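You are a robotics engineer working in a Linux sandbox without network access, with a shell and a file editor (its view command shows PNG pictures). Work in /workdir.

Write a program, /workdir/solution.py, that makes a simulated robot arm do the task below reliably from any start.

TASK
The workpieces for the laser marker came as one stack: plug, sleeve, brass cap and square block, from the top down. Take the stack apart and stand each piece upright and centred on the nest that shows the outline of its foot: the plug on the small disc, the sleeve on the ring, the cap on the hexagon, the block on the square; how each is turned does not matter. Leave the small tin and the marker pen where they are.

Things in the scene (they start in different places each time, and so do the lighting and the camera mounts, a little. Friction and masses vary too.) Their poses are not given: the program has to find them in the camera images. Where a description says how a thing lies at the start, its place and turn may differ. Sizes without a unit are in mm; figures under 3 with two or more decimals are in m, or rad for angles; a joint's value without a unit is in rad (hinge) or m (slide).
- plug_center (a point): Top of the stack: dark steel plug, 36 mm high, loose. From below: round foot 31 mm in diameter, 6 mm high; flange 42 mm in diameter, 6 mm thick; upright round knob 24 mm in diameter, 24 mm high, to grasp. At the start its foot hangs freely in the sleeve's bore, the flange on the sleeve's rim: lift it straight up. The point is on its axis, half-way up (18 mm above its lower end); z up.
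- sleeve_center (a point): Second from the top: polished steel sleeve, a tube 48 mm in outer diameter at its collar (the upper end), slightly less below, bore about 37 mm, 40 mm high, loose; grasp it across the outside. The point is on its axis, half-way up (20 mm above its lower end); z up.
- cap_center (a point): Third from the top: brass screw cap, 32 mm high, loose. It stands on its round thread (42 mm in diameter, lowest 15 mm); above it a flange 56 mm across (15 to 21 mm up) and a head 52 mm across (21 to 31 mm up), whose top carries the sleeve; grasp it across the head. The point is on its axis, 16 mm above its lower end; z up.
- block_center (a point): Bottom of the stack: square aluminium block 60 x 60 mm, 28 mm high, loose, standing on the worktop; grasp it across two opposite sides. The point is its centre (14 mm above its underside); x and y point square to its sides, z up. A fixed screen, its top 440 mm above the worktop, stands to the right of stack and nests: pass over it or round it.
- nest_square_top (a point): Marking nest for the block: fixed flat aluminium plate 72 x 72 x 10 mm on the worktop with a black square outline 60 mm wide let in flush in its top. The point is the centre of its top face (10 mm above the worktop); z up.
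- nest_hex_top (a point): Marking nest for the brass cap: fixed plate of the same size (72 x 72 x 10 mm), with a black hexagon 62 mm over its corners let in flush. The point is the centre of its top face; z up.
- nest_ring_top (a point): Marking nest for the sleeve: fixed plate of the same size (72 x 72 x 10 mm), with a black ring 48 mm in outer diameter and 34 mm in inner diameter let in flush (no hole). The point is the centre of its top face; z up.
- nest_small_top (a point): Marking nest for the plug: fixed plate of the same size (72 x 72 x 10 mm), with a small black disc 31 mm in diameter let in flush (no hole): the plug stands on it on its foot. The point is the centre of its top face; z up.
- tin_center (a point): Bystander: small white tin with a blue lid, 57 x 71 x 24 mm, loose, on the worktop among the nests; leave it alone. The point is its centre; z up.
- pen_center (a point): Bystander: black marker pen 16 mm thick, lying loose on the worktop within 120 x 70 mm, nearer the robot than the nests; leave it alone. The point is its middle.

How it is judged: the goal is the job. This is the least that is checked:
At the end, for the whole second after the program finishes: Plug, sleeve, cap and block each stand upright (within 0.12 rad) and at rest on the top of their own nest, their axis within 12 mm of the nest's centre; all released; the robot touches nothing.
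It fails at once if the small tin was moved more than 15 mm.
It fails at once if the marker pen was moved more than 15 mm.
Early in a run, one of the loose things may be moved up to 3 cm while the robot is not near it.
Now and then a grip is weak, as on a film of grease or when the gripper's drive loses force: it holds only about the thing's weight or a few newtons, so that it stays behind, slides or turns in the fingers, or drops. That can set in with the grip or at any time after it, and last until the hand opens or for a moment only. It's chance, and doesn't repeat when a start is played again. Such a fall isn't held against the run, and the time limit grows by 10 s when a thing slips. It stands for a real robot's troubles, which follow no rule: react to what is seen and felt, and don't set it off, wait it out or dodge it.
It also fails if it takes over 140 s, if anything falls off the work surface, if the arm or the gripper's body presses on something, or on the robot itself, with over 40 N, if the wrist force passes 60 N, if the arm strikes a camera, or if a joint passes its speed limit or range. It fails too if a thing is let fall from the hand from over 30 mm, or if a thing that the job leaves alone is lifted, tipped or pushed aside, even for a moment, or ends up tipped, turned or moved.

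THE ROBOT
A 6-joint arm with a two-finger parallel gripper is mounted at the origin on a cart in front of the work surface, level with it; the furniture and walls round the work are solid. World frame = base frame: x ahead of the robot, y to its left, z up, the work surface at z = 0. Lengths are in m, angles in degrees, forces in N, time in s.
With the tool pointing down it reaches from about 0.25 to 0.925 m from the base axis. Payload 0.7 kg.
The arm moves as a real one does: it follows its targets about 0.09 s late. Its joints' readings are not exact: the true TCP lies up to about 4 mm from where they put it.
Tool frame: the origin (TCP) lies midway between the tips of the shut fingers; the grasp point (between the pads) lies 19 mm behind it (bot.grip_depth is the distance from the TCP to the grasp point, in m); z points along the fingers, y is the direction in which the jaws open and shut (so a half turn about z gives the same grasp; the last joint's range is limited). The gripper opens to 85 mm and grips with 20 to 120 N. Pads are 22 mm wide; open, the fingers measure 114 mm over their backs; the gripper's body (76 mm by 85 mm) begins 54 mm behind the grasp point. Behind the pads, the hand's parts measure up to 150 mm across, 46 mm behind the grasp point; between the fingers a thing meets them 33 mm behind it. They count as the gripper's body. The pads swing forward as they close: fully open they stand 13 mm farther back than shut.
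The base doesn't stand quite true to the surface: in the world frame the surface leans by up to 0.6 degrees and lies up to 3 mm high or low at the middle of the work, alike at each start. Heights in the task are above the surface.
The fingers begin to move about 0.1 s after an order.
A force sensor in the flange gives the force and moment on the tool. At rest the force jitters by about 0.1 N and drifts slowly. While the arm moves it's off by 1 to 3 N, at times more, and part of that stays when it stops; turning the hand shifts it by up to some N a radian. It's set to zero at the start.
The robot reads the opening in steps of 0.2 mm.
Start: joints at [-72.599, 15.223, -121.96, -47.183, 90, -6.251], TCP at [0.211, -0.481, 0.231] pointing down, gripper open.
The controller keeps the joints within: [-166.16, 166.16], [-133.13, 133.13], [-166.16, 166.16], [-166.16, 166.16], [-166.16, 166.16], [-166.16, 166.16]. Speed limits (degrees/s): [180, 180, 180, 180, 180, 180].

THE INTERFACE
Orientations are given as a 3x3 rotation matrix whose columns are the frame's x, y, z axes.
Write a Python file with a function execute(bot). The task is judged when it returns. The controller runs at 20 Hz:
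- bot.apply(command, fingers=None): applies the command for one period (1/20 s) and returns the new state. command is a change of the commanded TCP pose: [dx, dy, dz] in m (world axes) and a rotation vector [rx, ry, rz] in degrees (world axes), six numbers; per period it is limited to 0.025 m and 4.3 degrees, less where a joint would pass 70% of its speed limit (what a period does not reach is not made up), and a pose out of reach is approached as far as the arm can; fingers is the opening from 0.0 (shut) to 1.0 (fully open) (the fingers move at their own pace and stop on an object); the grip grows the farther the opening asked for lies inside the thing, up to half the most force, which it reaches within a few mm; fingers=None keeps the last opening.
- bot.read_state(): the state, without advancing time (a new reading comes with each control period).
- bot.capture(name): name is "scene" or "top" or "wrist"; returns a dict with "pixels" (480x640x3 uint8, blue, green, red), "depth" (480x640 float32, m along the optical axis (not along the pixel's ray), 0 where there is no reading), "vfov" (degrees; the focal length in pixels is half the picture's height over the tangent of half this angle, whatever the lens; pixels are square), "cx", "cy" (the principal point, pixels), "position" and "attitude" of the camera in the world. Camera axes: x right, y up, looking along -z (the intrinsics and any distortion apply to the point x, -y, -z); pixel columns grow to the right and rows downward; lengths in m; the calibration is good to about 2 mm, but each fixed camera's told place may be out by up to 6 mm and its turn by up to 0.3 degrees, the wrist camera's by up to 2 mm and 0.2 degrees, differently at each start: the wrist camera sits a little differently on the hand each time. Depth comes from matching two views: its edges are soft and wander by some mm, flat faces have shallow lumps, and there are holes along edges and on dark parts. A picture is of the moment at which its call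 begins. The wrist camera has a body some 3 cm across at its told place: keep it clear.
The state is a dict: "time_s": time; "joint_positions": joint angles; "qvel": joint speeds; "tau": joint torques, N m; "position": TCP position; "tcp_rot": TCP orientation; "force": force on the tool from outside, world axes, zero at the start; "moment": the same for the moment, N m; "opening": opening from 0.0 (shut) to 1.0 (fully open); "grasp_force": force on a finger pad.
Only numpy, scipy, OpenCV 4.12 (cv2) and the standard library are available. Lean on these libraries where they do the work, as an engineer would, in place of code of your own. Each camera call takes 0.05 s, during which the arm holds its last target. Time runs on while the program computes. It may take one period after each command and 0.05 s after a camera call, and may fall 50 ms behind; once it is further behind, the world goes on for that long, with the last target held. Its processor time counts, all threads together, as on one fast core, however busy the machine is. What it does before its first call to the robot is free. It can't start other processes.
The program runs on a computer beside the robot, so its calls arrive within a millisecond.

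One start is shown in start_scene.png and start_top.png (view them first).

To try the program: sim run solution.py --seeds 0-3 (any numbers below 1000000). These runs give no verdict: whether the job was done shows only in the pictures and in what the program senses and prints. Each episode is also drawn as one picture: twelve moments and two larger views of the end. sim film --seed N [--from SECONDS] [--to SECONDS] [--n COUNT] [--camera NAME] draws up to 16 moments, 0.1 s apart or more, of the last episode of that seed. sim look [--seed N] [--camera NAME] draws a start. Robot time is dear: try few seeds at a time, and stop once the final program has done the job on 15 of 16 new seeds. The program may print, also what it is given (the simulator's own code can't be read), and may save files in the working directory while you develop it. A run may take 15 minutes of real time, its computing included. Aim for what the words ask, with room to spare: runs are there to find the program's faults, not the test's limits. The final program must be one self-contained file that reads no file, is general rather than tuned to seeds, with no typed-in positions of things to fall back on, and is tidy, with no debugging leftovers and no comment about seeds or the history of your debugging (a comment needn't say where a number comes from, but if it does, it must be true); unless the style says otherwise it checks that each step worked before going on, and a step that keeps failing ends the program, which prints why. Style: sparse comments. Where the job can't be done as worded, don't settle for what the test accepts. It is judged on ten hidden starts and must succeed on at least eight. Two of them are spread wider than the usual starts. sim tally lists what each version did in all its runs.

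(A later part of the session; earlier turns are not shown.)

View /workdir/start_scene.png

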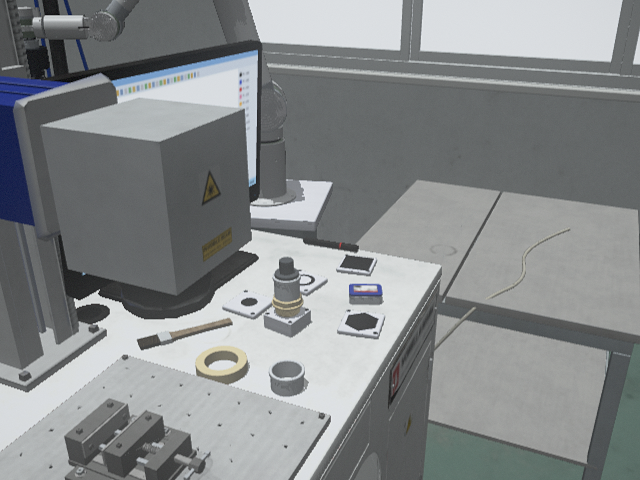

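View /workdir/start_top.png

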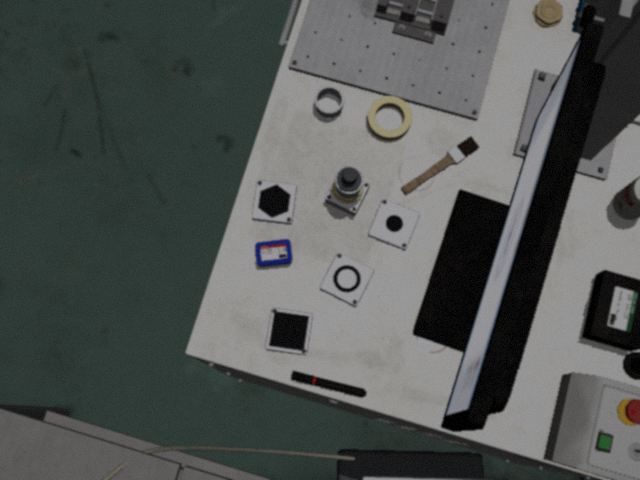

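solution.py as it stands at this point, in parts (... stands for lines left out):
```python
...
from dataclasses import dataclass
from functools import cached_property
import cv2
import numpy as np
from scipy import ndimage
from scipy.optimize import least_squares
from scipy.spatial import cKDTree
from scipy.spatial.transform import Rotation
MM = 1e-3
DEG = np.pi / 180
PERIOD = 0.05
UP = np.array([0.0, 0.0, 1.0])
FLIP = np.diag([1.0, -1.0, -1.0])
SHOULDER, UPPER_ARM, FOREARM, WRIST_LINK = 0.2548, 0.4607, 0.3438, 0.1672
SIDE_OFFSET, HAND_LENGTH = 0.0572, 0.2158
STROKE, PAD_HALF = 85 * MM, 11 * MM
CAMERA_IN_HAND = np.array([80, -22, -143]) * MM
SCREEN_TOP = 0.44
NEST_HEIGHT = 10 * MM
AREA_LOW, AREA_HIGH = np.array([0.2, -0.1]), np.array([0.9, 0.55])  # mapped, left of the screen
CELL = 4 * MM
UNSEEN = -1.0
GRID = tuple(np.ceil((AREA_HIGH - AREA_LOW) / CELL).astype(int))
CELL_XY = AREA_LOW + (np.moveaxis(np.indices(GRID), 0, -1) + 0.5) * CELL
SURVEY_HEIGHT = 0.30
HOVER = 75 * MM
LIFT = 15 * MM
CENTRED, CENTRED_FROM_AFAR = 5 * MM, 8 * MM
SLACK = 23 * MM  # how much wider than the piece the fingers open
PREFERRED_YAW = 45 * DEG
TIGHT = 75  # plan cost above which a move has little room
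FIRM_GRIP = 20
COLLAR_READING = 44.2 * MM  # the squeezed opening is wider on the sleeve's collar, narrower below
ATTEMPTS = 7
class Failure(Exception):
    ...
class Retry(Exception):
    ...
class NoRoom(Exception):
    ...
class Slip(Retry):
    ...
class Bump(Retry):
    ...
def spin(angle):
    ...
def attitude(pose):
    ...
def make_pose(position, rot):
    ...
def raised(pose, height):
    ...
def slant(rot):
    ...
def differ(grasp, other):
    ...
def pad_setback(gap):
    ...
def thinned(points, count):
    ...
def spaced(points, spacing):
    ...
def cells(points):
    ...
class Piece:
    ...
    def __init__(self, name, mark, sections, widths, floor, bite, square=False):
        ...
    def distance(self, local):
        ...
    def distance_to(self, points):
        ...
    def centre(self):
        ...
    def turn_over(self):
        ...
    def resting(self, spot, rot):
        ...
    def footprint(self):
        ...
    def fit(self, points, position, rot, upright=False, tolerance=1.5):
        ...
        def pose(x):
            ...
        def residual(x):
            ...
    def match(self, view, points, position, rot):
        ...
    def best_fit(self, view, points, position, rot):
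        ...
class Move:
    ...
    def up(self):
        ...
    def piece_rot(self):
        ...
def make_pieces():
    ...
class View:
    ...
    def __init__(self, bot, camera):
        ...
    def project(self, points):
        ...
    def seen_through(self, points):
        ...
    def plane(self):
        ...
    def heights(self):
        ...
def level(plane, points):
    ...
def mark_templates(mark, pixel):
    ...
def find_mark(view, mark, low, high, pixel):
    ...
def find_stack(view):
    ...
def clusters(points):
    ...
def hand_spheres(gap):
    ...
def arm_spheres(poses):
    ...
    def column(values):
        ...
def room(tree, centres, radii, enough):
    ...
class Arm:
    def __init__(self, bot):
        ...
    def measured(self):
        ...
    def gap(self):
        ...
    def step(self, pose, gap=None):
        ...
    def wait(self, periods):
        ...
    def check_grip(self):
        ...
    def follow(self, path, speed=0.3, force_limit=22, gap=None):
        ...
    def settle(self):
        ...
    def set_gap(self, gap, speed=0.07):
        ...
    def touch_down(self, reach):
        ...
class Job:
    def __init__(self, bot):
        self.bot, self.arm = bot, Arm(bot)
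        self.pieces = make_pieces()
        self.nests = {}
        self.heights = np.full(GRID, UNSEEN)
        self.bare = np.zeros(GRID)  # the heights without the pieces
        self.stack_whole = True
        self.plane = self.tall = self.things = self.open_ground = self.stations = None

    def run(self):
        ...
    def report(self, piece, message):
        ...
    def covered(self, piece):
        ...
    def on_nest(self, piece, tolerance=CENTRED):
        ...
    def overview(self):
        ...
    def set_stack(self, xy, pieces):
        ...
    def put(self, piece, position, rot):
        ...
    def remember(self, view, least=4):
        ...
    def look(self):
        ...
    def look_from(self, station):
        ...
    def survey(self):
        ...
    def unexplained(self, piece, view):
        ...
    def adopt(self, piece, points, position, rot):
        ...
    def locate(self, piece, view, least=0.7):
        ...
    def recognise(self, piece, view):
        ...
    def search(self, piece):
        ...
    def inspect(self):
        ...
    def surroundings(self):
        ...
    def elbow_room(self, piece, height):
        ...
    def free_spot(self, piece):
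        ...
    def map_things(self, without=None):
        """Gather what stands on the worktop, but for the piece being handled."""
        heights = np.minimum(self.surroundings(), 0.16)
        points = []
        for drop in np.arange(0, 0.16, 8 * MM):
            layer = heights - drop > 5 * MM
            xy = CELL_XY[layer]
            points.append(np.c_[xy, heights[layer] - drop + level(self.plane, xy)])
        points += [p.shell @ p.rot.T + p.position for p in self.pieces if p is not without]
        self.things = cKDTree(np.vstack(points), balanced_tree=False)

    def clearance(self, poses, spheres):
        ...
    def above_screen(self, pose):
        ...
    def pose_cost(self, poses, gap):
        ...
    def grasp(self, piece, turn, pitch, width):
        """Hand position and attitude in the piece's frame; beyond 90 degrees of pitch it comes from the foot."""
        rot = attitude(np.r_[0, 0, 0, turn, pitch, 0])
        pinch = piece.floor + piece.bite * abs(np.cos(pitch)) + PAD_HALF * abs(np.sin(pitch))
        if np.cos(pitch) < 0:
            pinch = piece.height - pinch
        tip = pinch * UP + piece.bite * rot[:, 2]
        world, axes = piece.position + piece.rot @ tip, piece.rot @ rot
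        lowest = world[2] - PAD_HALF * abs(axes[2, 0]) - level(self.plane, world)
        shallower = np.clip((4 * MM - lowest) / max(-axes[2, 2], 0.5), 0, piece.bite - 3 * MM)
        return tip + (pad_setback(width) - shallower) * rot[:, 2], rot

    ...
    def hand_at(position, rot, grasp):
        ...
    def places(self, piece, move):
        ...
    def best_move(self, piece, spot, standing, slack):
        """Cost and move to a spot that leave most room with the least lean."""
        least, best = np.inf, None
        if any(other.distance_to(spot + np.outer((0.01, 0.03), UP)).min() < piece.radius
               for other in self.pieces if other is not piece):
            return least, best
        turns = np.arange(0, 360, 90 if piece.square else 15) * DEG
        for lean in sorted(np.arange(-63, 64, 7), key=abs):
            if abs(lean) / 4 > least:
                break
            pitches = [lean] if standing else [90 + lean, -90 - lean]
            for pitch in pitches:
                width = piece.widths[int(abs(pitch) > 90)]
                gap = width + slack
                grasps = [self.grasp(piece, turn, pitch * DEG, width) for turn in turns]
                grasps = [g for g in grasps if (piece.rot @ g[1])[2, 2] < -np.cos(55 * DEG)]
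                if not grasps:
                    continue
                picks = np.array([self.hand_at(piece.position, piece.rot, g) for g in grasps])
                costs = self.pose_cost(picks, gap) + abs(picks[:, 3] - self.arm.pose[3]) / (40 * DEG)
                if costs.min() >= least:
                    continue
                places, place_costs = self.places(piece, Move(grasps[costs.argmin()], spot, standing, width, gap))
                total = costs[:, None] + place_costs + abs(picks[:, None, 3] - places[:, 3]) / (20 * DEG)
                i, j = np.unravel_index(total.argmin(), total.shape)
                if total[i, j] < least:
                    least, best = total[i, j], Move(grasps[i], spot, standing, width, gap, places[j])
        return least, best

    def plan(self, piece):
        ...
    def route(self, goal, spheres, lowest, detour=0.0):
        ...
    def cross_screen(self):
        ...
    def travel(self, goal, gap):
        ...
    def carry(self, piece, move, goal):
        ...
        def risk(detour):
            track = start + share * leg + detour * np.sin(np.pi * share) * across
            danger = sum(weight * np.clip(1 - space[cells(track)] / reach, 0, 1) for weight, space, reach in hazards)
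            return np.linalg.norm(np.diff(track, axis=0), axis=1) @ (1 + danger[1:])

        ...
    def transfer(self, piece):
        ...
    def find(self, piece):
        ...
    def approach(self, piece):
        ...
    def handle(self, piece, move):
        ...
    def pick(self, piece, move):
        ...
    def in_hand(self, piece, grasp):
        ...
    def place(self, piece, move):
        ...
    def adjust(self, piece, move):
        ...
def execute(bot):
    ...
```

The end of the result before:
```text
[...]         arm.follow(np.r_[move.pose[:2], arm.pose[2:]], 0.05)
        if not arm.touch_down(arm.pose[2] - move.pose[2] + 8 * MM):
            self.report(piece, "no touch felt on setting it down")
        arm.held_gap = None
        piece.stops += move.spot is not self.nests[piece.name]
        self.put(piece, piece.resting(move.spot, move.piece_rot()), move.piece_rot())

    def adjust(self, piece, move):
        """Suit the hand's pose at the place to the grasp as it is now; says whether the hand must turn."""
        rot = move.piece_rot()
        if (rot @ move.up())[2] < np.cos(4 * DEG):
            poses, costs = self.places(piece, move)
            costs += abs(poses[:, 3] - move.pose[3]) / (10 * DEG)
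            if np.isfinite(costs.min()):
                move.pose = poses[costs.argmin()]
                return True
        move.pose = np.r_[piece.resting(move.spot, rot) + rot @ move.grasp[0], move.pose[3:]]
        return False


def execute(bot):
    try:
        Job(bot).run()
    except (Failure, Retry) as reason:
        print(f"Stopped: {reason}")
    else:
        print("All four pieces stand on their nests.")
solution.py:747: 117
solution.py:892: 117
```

```bash
cd /workdir; python3 - <<'E'
s=open('solution.py').read()
def rep(a,b,n=1):
    global s
    assert s.count(a)==n,(a,s.count(a))
    s=s.replace(a,b)
rep("""        lowest = world[2] - PAD_HALF * abs(axes[2, 0]) - level(self.plane, world)
""","""        fingers = world + np.outer((-1, 1), axes[:, 1]) * (width / 2 + 14 * MM)
        ground = level(self.plane, world) + self.ground[cells(fingers)].max()
        lowest = world[2] - PAD_HALF * abs(axes[2, 0]) - ground
""")
rep("""        heights = np.minimum(self.surroundings(), 0.16)
""","""        heights = np.minimum(self.surroundings(), 0.16)
        self.ground = np.clip(ndimage.maximum_filter(heights, 7), 0, NEST_HEIGHT)
""")
rep("self.things = self.open_ground","self.things = self.ground = self.open_ground")
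rep("""                places, place_costs = self.places(piece, Move(grasps[costs.argmin()], spot, standing, width, gap))
""","""                move = Move(grasps[costs.argmin()], spot, standing, width, gap)
                places, place_costs = self.places(piece, move)
""")
rep("""reach, 0, 1) for weight, space, reach in hazards)""","""reach, 0, 1)
                         for weight, space, reach in hazards)""")
open('solution.py','w').write(s)
E
sed -n 369,760p solution.py
```

```bash
cd /workdir; for i in 0 1 3; do OMP_NUM_THREADS=1 python3 t4.py $i & done; wait; sim run solution.py --seeds 100-103
```

```text
    in_reach = ((span < UPPER_ARM + FOREARM - 0.02) & (span > 0.2)
                & (abs(joint6) < 155 * DEG) & (joint4_angle < 135 * DEG))
    motor = joint4 + 0.03 * (elbow - joint4) / FOREARM
    capsules = [(SHOULDER * UP + 0.07 * left, elbow + 0.07 * left, 0.037, 16),
                (elbow + 0.07 * left, elbow - 0.05 * left, 0.045, 4),
                (elbow + 0.012 * left, joint4 + 0.012 * left, 0.025, 16),
                (joint4 + 0.05 * left, joint4 - 0.03 * left, 0.04, 4),
                (motor, motor - 0.04 * left, 0.028, 2),
                (joint4 + SIDE_OFFSET * left, wrist, 0.03, 6),
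                (wrist, wrist - 0.02 * tool_z, 0.034, 2)]
    centres = np.concatenate([np.linspace(a, b, n, axis=1) for a, b, _, n in capsules], axis=1)
    return centres, np.concatenate([[r] * n for _, _, r, n in capsules]), in_reach


def room(tree, centres, radii, enough):
    """Least gap per pose between spheres and obstacle points, capped at `enough`."""
    gaps = np.empty(centres.shape[:2])
    for radius in np.unique(radii):
        same = radii == radius
        gaps[:, same] = tree.query(centres[:, same], distance_upper_bound=radius + enough)[0] - radius
    return np.minimum(gaps.min(1), enough)


# ---------------------------------------------------------------- motion

class Arm:
    def __init__(self, bot):
        self.bot = bot
        self.state = bot.read_state()
        self.pose = self.measured()
        self.held_gap = None

    def measured(self):
        return make_pose(self.state["position"], self.state["tcp_rot"])

    def gap(self):
        return self.state["opening"] * STROKE

    def step(self, pose, gap=None):
        turn = Rotation.from_matrix(attitude(pose) @ attitude(self.pose).T).as_rotvec(degrees=True)
        self.state = self.bot.apply(np.r_[pose[:3] - self.pose[:3], turn],
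                                    None if gap is None else gap / STROKE)
        self.pose = pose

    def wait(self, periods):
        """Hold still; returns the mean force."""
        forces = []
        for _ in range(periods):
            self.step(self.pose)
            forces.append(self.state["force"])
        return np.mean(forces, axis=0)

    def check_grip(self):
        if self.held_gap is not None and self.gap() < self.held_gap - 5 * MM:
            self.held_gap = None
            raise Slip("it slipped out of the fingers")

    def follow(self, path, speed=0.3, force_limit=22, gap=None):
        """Run smoothly through the poses; backs off and raises Bump on touching something."""
        path = np.vstack([self.pose, path])
        legs = np.diff(path, axis=0)
        turn_rate = 70 * DEG * np.cos(path[1:, 4])  # the wrist joints move faster at a lean
        times = np.maximum(np.linalg.norm(legs[:, :3], axis=1) / speed,
                           np.linalg.norm(legs[:, 3:], axis=1) / np.maximum(turn_rate, 30 * DEG))
        times = np.r_[0, np.cumsum(times + 1e-6)]
        clock = np.arange(-4, times[-1] / PERIOD + 5) * PERIOD
        poses = np.column_stack([np.interp(clock, times, values) for values in path.T])
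        poses = ndimage.convolve1d(poses, np.array([1, 2, 3, 4, 4, 4, 3, 2, 1]) / 24, axis=0, mode="nearest")
        rest = self.state["force"]
        for i, pose in enumerate(poses):
            self.step(pose, gap)
            self.check_grip()
            if np.linalg.norm(self.state["force"] - rest) > force_limit:
                for back in poses[max(i - 8, 0):i][::-1]:
                    self.step(back)
                self.wait(4)
                raise Bump("the hand touched something on its way")
            rest = 0.95 * rest + 0.05 * self.state["force"]

    def settle(self):
        """Come to rest, making up any travel the controller cut short."""
        self.wait(5)
        error = self.pose - self.measured()
        if np.linalg.norm(error[:3]) > 3 * MM or np.linalg.norm(error[3:]) > 1 * DEG:
            self.wait(4)
            goal, self.pose = self.pose, self.measured()
            self.follow(goal, 0.1)
            self.wait(5)

    def set_gap(self, gap, speed=0.07):
        """Move the fingers, rising if their forward swing presses on something."""
        ramp = np.linspace(self.gap(), gap, int(abs(gap - self.gap()) / speed / PERIOD) + 2)[1:]
        rest, still = self.wait(2)[2], 0
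        for value in np.r_[ramp, np.full(40, gap)]:
            before, pressed = self.gap(), self.state["force"][2] - rest
            self.step(raised(self.pose, min(pressed / 60, 1) * MM if pressed > 6 else 0), value)
            still = still + 1 if value == gap and abs(self.gap() - before) < 0.3 * MM else 0
            if still > 3:
                break

    def touch_down(self, reach):
        """Creep down until the load is taken; says whether that happened within `reach`."""
        rest = self.wait(3)[2]
        for _ in range(int(reach / (0.5 * MM))):
            self.step(raised(self.pose, -0.5 * MM))
            self.check_grip()
            if self.state["force"][2] - rest > 4:
                self.step(raised(self.pose, 0.7 * MM))
                return True
        return False


# ---------------------------------------------------------------- the job

class Job:
    def __init__(self, bot):
        self.bot, self.arm = bot, Arm(bot)
        self.pieces = make_pieces()
        self.nests = {}
        self.heights = np.full(GRID, UNSEEN)
        self.bare = np.zeros(GRID)  # the heights without the pieces
        self.stack_whole = True
        self.plane = self.tall = self.things = self.ground = self.open_ground = self.stations = None

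    def run(self):
        self.overview()
        self.cross_screen()
        self.survey()
        waiting = self.pieces
        for _ in range(4):
            for piece in waiting:
                try:
                    if not self.covered(piece):
                        self.transfer(piece)
                except NoRoom as reason:
                    self.report(piece, f"{reason}; trying again after the others")
            self.inspect()
            waiting = [piece for piece in self.pieces if not self.on_nest(piece, CENTRED_FROM_AFAR)]
            if not waiting:
                return
        raise Failure("could not place: " + ", ".join(piece.name for piece in waiting))

    def report(self, piece, message):
        print(f"{self.arm.state['time_s']:5.1f} s  {piece.name}: {message}")

    def covered(self, piece):
        return any(other.position[2] > piece.position[2] + 0.75 * piece.height and slant(piece.rot) < 0.2
                   and np.hypot(*(other.centre() - piece.centre())[:2]) < 0.7 * piece.radius
                   for other in self.pieces if other is not piece)

    def on_nest(self, piece, tolerance=CENTRED):
        error = piece.position - self.nests[piece.name]
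        return (np.hypot(*error[:2]) < tolerance and abs(error[2]) < 7 * MM and slant(piece.rot) < 0.08
                and piece.ends_known and not piece.lost)

    # Looking

    def overview(self):
        """Nests, stack and tall obstacles from the top camera, before the arm hides them."""
        for _ in range(3):
            view = View(self.bot, "top")
            self.plane = view.plane
            marks = {piece.name: find_mark(view, piece.mark, AREA_LOW, AREA_HIGH, 2 * MM)
                     for piece in self.pieces}
            missing = [f"the {name}'s nest" for name, (score, _) in marks.items() if score < 0.6]
            stack = find_stack(view)
            missing += ["the stack"] * (stack is None)
            if not missing:
                break
        else:
            raise Failure("can't see " + ", ".join(missing))
        self.nests = {name: centre for name, (_, centre) in marks.items()}
        self.set_stack(stack, self.pieces)
        self.remember(view, least=2)
        self.tall = cKDTree(spaced(view.cloud[view.cloud[:, 2] > 0.155], 6 * MM))
        under_tall = np.zeros(GRID, bool)
        under_tall[cells(view.points[view.heights > 0.17])] = True
        beside_screen = ndimage.binary_dilation(under_tall, iterations=7)
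        self.open_ground = ~np.logical_or.accumulate(beside_screen[:, ::-1], axis=1)[:, ::-1]
        places = np.array([stack] + [centre[:2] for centre in self.nests.values()])
        middle = (places.min(0) + places.max(0)) / 2
        self.stations = [np.r_[middle + (shift, 0.02), SURVEY_HEIGHT, 60 * DEG, 0, 0] for shift in (-0.06, 0.06)]

    def set_stack(self, xy, pieces):
        height = level(self.plane, xy)
        for piece in pieces[::-1]:
            sunk = 6 * MM if piece is self.pieces[0] else 0
            self.put(piece, np.r_[xy, height - sunk], piece.rot)
            height += piece.height

    def put(self, piece, position, rot):
        self.heights = np.where(piece.footprint(), self.bare, self.heights)
        piece.position, piece.rot = position, rot

    def remember(self, view, least=4):
        index = np.ravel_multi_index(cells(view.points), GRID)
        count = np.bincount(index, minlength=self.heights.size).reshape(GRID)
        total = np.bincount(index, view.heights, self.heights.size).reshape(GRID)
        seen = count >= least
        self.heights[seen] = total[seen] / count[seen]

    def look(self):
        self.arm.settle()
        view = View(self.bot, "wrist")
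        if self.stack_whole:
            stack = find_stack(view)
            if stack is not None:
                self.set_stack(stack, self.pieces)
        self.remember(view)
        if self.stack_whole:
            self.bare = np.where(self.pieces[-1].footprint(), 0, self.heights)
        return view

    def look_from(self, station):
        self.travel(self.above_screen(station), STROKE)
        return self.look()

    def survey(self):
        """Refine the nests and the stack with the wrist camera."""
        found = {piece.name: [] for piece in self.pieces}
        planes = []
        for station in self.stations:
            view = self.look_from(station)
            planes.append(view.plane)
            self.locate(self.pieces[-1], view)
            for piece in self.pieces:
                xy = self.nests[piece.name][:2]
                score, centre = find_mark(view, piece.mark, xy - 0.055, xy + 0.055, 1 * MM)
                if score > 0.75:
                    found[piece.name].append(centre)
        self.plane = np.mean(planes, axis=0)
        refined = {name: np.mean(centres, axis=0) for name, centres in found.items() if centres}
        if len(refined) < 2:
            raise Failure("the wrist camera can't confirm the nests")
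        top_error = np.median([self.nests[name] - refined[name] for name in refined], axis=0)
        self.nests = {name: refined.get(name, centre - top_error) for name, centre in self.nests.items()}
        self.tall = cKDTree(self.tall.data - top_error)

    def unexplained(self, piece, view):
        """Points that belong neither to the bare scene nor to another piece."""
        background = np.maximum(ndimage.maximum_filter(self.bare, 5), 0)[cells(view.points)]
        points = view.points[(view.heights > background + 4 * MM) & (view.heights < 0.15)
                             & self.open_ground[cells(view.points)]]
        for other in self.pieces:
            if other is not piece:
                points = points[other.distance_to(points) > 4 * MM]
        return points

    def adopt(self, piece, points, position, rot):
        if slant(rot) < 0.1:
            yaw = np.arctan2(rot[1, 0], rot[0, 0]) if piece.square else 0
            position, rot = piece.fit(points, position, spin(yaw), upright=True)
        elif not piece.square:
            rot = rot @ spin(np.arctan2(rot[2, 1], rot[2, 0]))  # y level
        self.put(piece, position, rot)

    def locate(self, piece, view, least=0.7):
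        """Refine a piece's pose near where it is thought to be; says whether it is there."""
        points = self.unexplained(piece, view)
        points = points[piece.distance_to(points) < 14 * MM]
        if len(points) < 150:
            return False
        score, fit = piece.best_fit(view, points, piece.position, piece.rot)
        if score < least:
            return False
        self.adopt(piece, points, *fit)
        return True

    def recognise(self, piece, view):
        """Find a piece anywhere in the picture, however it lies."""
        points = self.unexplained(piece, view)
        starts = [np.eye(3), spin(45 * DEG)] if piece.square else [np.eye(3), FLIP]
        starts += [Rotation.from_euler("ZY", (yaw, pitch), degrees=True).as_matrix()
                   for pitch in (30, 75, 110) for yaw in range(0, 360, 45)]
        best = (0.7, None, None)
        for member in clusters(points)[:3]:
            group = thinned(points[member], 800)
            extent = np.ptp(group[:, :2], axis=0)
            if extent.min() < 1.2 * piece.radius or extent.max() > 0.13:
                continue
            ray = group.mean(0) - view.origin
            middle = group.mean(0) + 10 * MM * ray / np.linalg.norm(ray)
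            few = thinned(group, 150)
            for rot in starts:
                rough = piece.fit(few, middle - rot[:, 2] * piece.height / 2, rot, tolerance=5)
                fit = piece.fit(few, *rough)
                score = piece.match(view, group, *fit) + 0.05 * fit[1][2, 2]  # upright is likeliest
                if score > best[0]:
                    best = (score, group, fit)
                if best[0] > 1.02:
                    break
        score, group, fit = best
        if fit is None:
            return False
        self.adopt(piece, group, *piece.fit(group, *fit))
        piece.lost, piece.ends_known = False, piece.name != "sleeve"
        return True

    def search(self, piece):
        xy = piece.centre()[:2]
        above = [np.r_[xy + (0, 0.03), SURVEY_HEIGHT - 0.03, yaw * DEG, 0, 0] for yaw in (50, -30)]
        for station in [above[0], *self.stations, above[1]]:
            view = self.look_from(station)
            for other in self.pieces:
                if other is not piece:
                    self.locate(other, view, least=0.9)
            if not piece.lost and self.locate(piece, view) or self.recognise(piece, view):
                return
        raise Failure(f"can't find the {piece.name}")

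    def inspect(self):
        """Look at all four pieces once more, ending well clear of them."""
        unseen = list(self.pieces)
        for station in sorted(self.stations, key=lambda s: np.linalg.norm(s[:2] - self.arm.pose[:2])):
            if unseen:
                view = self.look_from(station)
                unseen = [piece for piece in unseen if not self.locate(piece, view)]
        for piece in unseen:
            self.search(piece)

    # Planning

    def surroundings(self):
        heights = self.heights
        for piece in self.pieces:
            heights = np.where(piece.footprint(), self.bare, heights)
        return ndimage.median_filter(heights, 3)

    def elbow_room(self, piece, height):
        """Each cell's distance from the worktop's edge, other pieces and all that is over `height`."""
        heights = self.surroundings()
        taken = (heights > height) | ndimage.binary_opening(heights < -0.05, iterations=3)
        for other in self.pieces:
            if other is not piece:
                taken |= other.footprint()
        return ndimage.distance_transform_edt(~taken) * CELL

    def free_spot(self, piece):
        """A bare patch of worktop among the nests, well away from the screen."""
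        grid = np.dstack([CELL_XY, level(self.plane, CELL_XY)])
        space = self.elbow_room(piece, 5 * MM)
        grid, space = grid[space > 0.02], space[space > 0.02]
        from_screen = self.tall.query(grid + 0.3 * UP)[0]
        from_nests = np.linalg.norm(grid - np.mean(list(self.nests.values()), axis=0), axis=1)
        merit = np.minimum(space, 0.055) + 0.15 * np.minimum(from_screen, 0.24) - 0.05 * from_nests
        return grid[merit.argmax()]

    def map_things(self, without=None):
        """Gather what stands on the worktop, but for the piece being handled."""
        heights = np.minimum(self.surroundings(), 0.16)
        self.ground = np.clip(ndimage.maximum_filter(heights, 7), 0, NEST_HEIGHT)
        points = []
        for drop in np.arange(0, 0.16, 8 * MM):
            layer = heights - drop > 5 * MM
            xy = CELL_XY[layer]
            points.append(np.c_[xy, heights[layer] - drop + level(self.plane, xy)])
        points += [p.shell @ p.rot.T + p.position for p in self.pieces if p is not without]
        self.things = cKDTree(np.vstack(points), balanced_tree=False)

    def clearance(self, poses, spheres):
        """Per pose: room of the robot from tall things, and of the hand from low ones."""
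        links, radii, in_reach = arm_spheres(poses)
        hand = np.einsum("nij,kj->nki", attitude(poses), spheres[:, :3]) + poses[:, None, :3]
        tall = room(self.tall, np.hstack([links, hand]), np.r_[radii, spheres[:, 3]], 30 * MM)
        low = room(self.things, hand, spheres[:, 3], 20 * MM)
        above_worktop = (hand[..., 2] - level(self.plane, hand) - spheres[:, 3]).min(1)
        return np.where(in_reach, tall, -1), np.where(above_worktop > 1 * MM, low, -1)

    def above_screen(self, pose):
        """The pose, raised as far as the arm needs to be well clear of the screen."""
        poses = np.array([raised(pose, height) for height in np.arange(0, 0.15, 0.01)])
        links, radii, _ = arm_spheres(poses)
        return poses[room(self.tall, links, radii, 25 * MM).argmax()]

    def pose_cost(self, poses, gap):
        spheres = hand_spheres(gap)
        tall, low = self.clearance(poses, spheres)
        tall = np.minimum(tall, self.clearance(raised(poses, HOVER), spheres)[0])
        cost = (((30 * MM - tall) / (3 * MM)) ** 2 + (np.maximum(14 * MM - low, 0) / (2 * MM)) ** 2
                + np.hypot(poses[:, 4], 2 * poses[:, 5]) / (4 * DEG) + abs(poses[:, 3] - PREFERRED_YAW) / (40 * DEG))
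        return np.where((tall > 4 * MM) & (low > 1 * MM), cost, np.inf)

    def grasp(self, piece, turn, pitch, width):
        """Hand position and attitude in the piece's frame; beyond 90 degrees of pitch it comes from the foot."""
        rot = attitude(np.r_[0, 0, 0, turn, pitch, 0])
        pinch = piece.floor + piece.bite * abs(np.cos(pitch)) + PAD_HALF * abs(np.sin(pitch))
        if np.cos(pitch) < 0:
            pinch = piece.height - pinch
        tip = pinch * UP + piece.bite * rot[:, 2]
        world, axes = piece.position + piece.rot @ tip, piece.rot @ rot
        fingers = world + np.outer((-1, 1), axes[:, 1]) * (width / 2 + 14 * MM)
        ground = level(self.plane, world) + self.ground[cells(fingers)].max()
```

```text
[(('cap', 78, 'LN'), 4), (('cap', 78, 'N'), 7), (('cap', 180, 'LN'), 1), (('plug', 110, 'LN'), 6), (('plug', 110, 'N'), 6), (('sleeve', 90, 'LN'), 2), (('sleeve', 90, 'N'), 6), (('sleeve', 180, 'LN'), 4)] [0.24336728 2.67678694]
[(('cap', 78, 'LN'), 2), (('cap', 78, 'N'), 5), (('cap', 180, 'LN'), 5), (('plug', 110, 'LN'), 10), (('plug', 110, 'N'), 2), (('sleeve', 90, 'LN'), 1), (('sleeve', 90, 'N'), 6), (('sleeve', 180, 'LN'), 5)] [0.26057171 2.81696364]
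[(('cap', 78, 'N'), 6), (('cap', 180, 'LN'), 6), (('plug', 110, 'LLN'), 1), (('plug', 110, 'LN'), 7), (('plug', 110, 'N'), 4), (('sleeve', 90, 'LN'), 2), (('sleeve', 90, 'N'), 5), (('sleeve', 180, 'LLN'), 1), (('sleeve', 180, 'LN'), 4)] [0.25478468 2.29830702]
seed 100: ran (65.26 s, 2.36 s of it while the program computed)
  peaks (forces smoothed over 0.04 s; joint_speed as a share of its limit): {'wrist_N': 19.72, 'joint_speed': 0.35}
  printed:
     19.1 s  plug: stands 0.8 mm from its nest's centre
     31.0 s  sleeve: stands 0.4 mm from its nest's centre
     42.4 s  cap: stands 0.5 mm from its nest's centre
     55.2 s  block: stands 0.5 mm from its nest's centre
     61.8 s  cap: stands 0.9 mm from its nest's centre
    All four pieces stand on their nests.
seed 101: ran (66.45 s, 1.85 s of it while the program computed)
  peaks (forces smoothed over 0.04 s; joint_speed as a share of its limit): {'wrist_N': 13.66, 'joint_speed': 0.52}
  printed:
     19.6 s  plug: stands 0.1 mm from its nest's centre
     31.3 s  sleeve: stands 0.1 mm from its nest's centre
     39.2 s  cap: the grip did not hold on lifting
     51.1 s  cap: stands 0.8 mm from its nest's centre
     63.0 s  block: stands 1.9 mm from its nest's centre
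    All four pieces stand on their nests.
seed 102: ran (61.5 s, 2.0 s of it while the program computed)
  peaks (forces smoothed over 0.04 s; joint_speed as a share of its limit): {'wrist_N': 31.08, 'joint_speed': 0.35}
  printed:
     20.2 s  plug: stands 0.4 mm from its nest's centre
     33.0 s  sleeve: stands 0.1 mm from its nest's centre
     45.0 s  cap: stands 0.5 mm from its nest's centre
     58.2 s  block: stands 1.3 mm from its nest's centre
    All four pieces stand on their nests.
seed 103: ran (60.82 s, 1.77 s of it while the program computed)
  peaks (forces smoothed over 0.04 s; joint_speed as a share of its limit): {'wrist_N': 9.56, 'joint_speed': 0.35}
  printed:
     19.9 s  plug: stands 0.7 mm from its nest's centre
     31.7 s  sleeve: stands 0.4 mm from its nest's centre
     43.9 s  cap: stands 0.1 mm from its nest's centre
     56.1 s  block: stands 0.7 mm from its nest's centre
    All four pieces stand on their nests.
seed 100 drawn, picture: /workdir/pics/film_39_100.png
seed 101 drawn, picture: /workdir/pics/film_39_101.png
seed 102 drawn, picture: /workdir/pics/film_39_102.png
seed 103 drawn, picture: /workdir/pics/film_39_103.png
4 run
```

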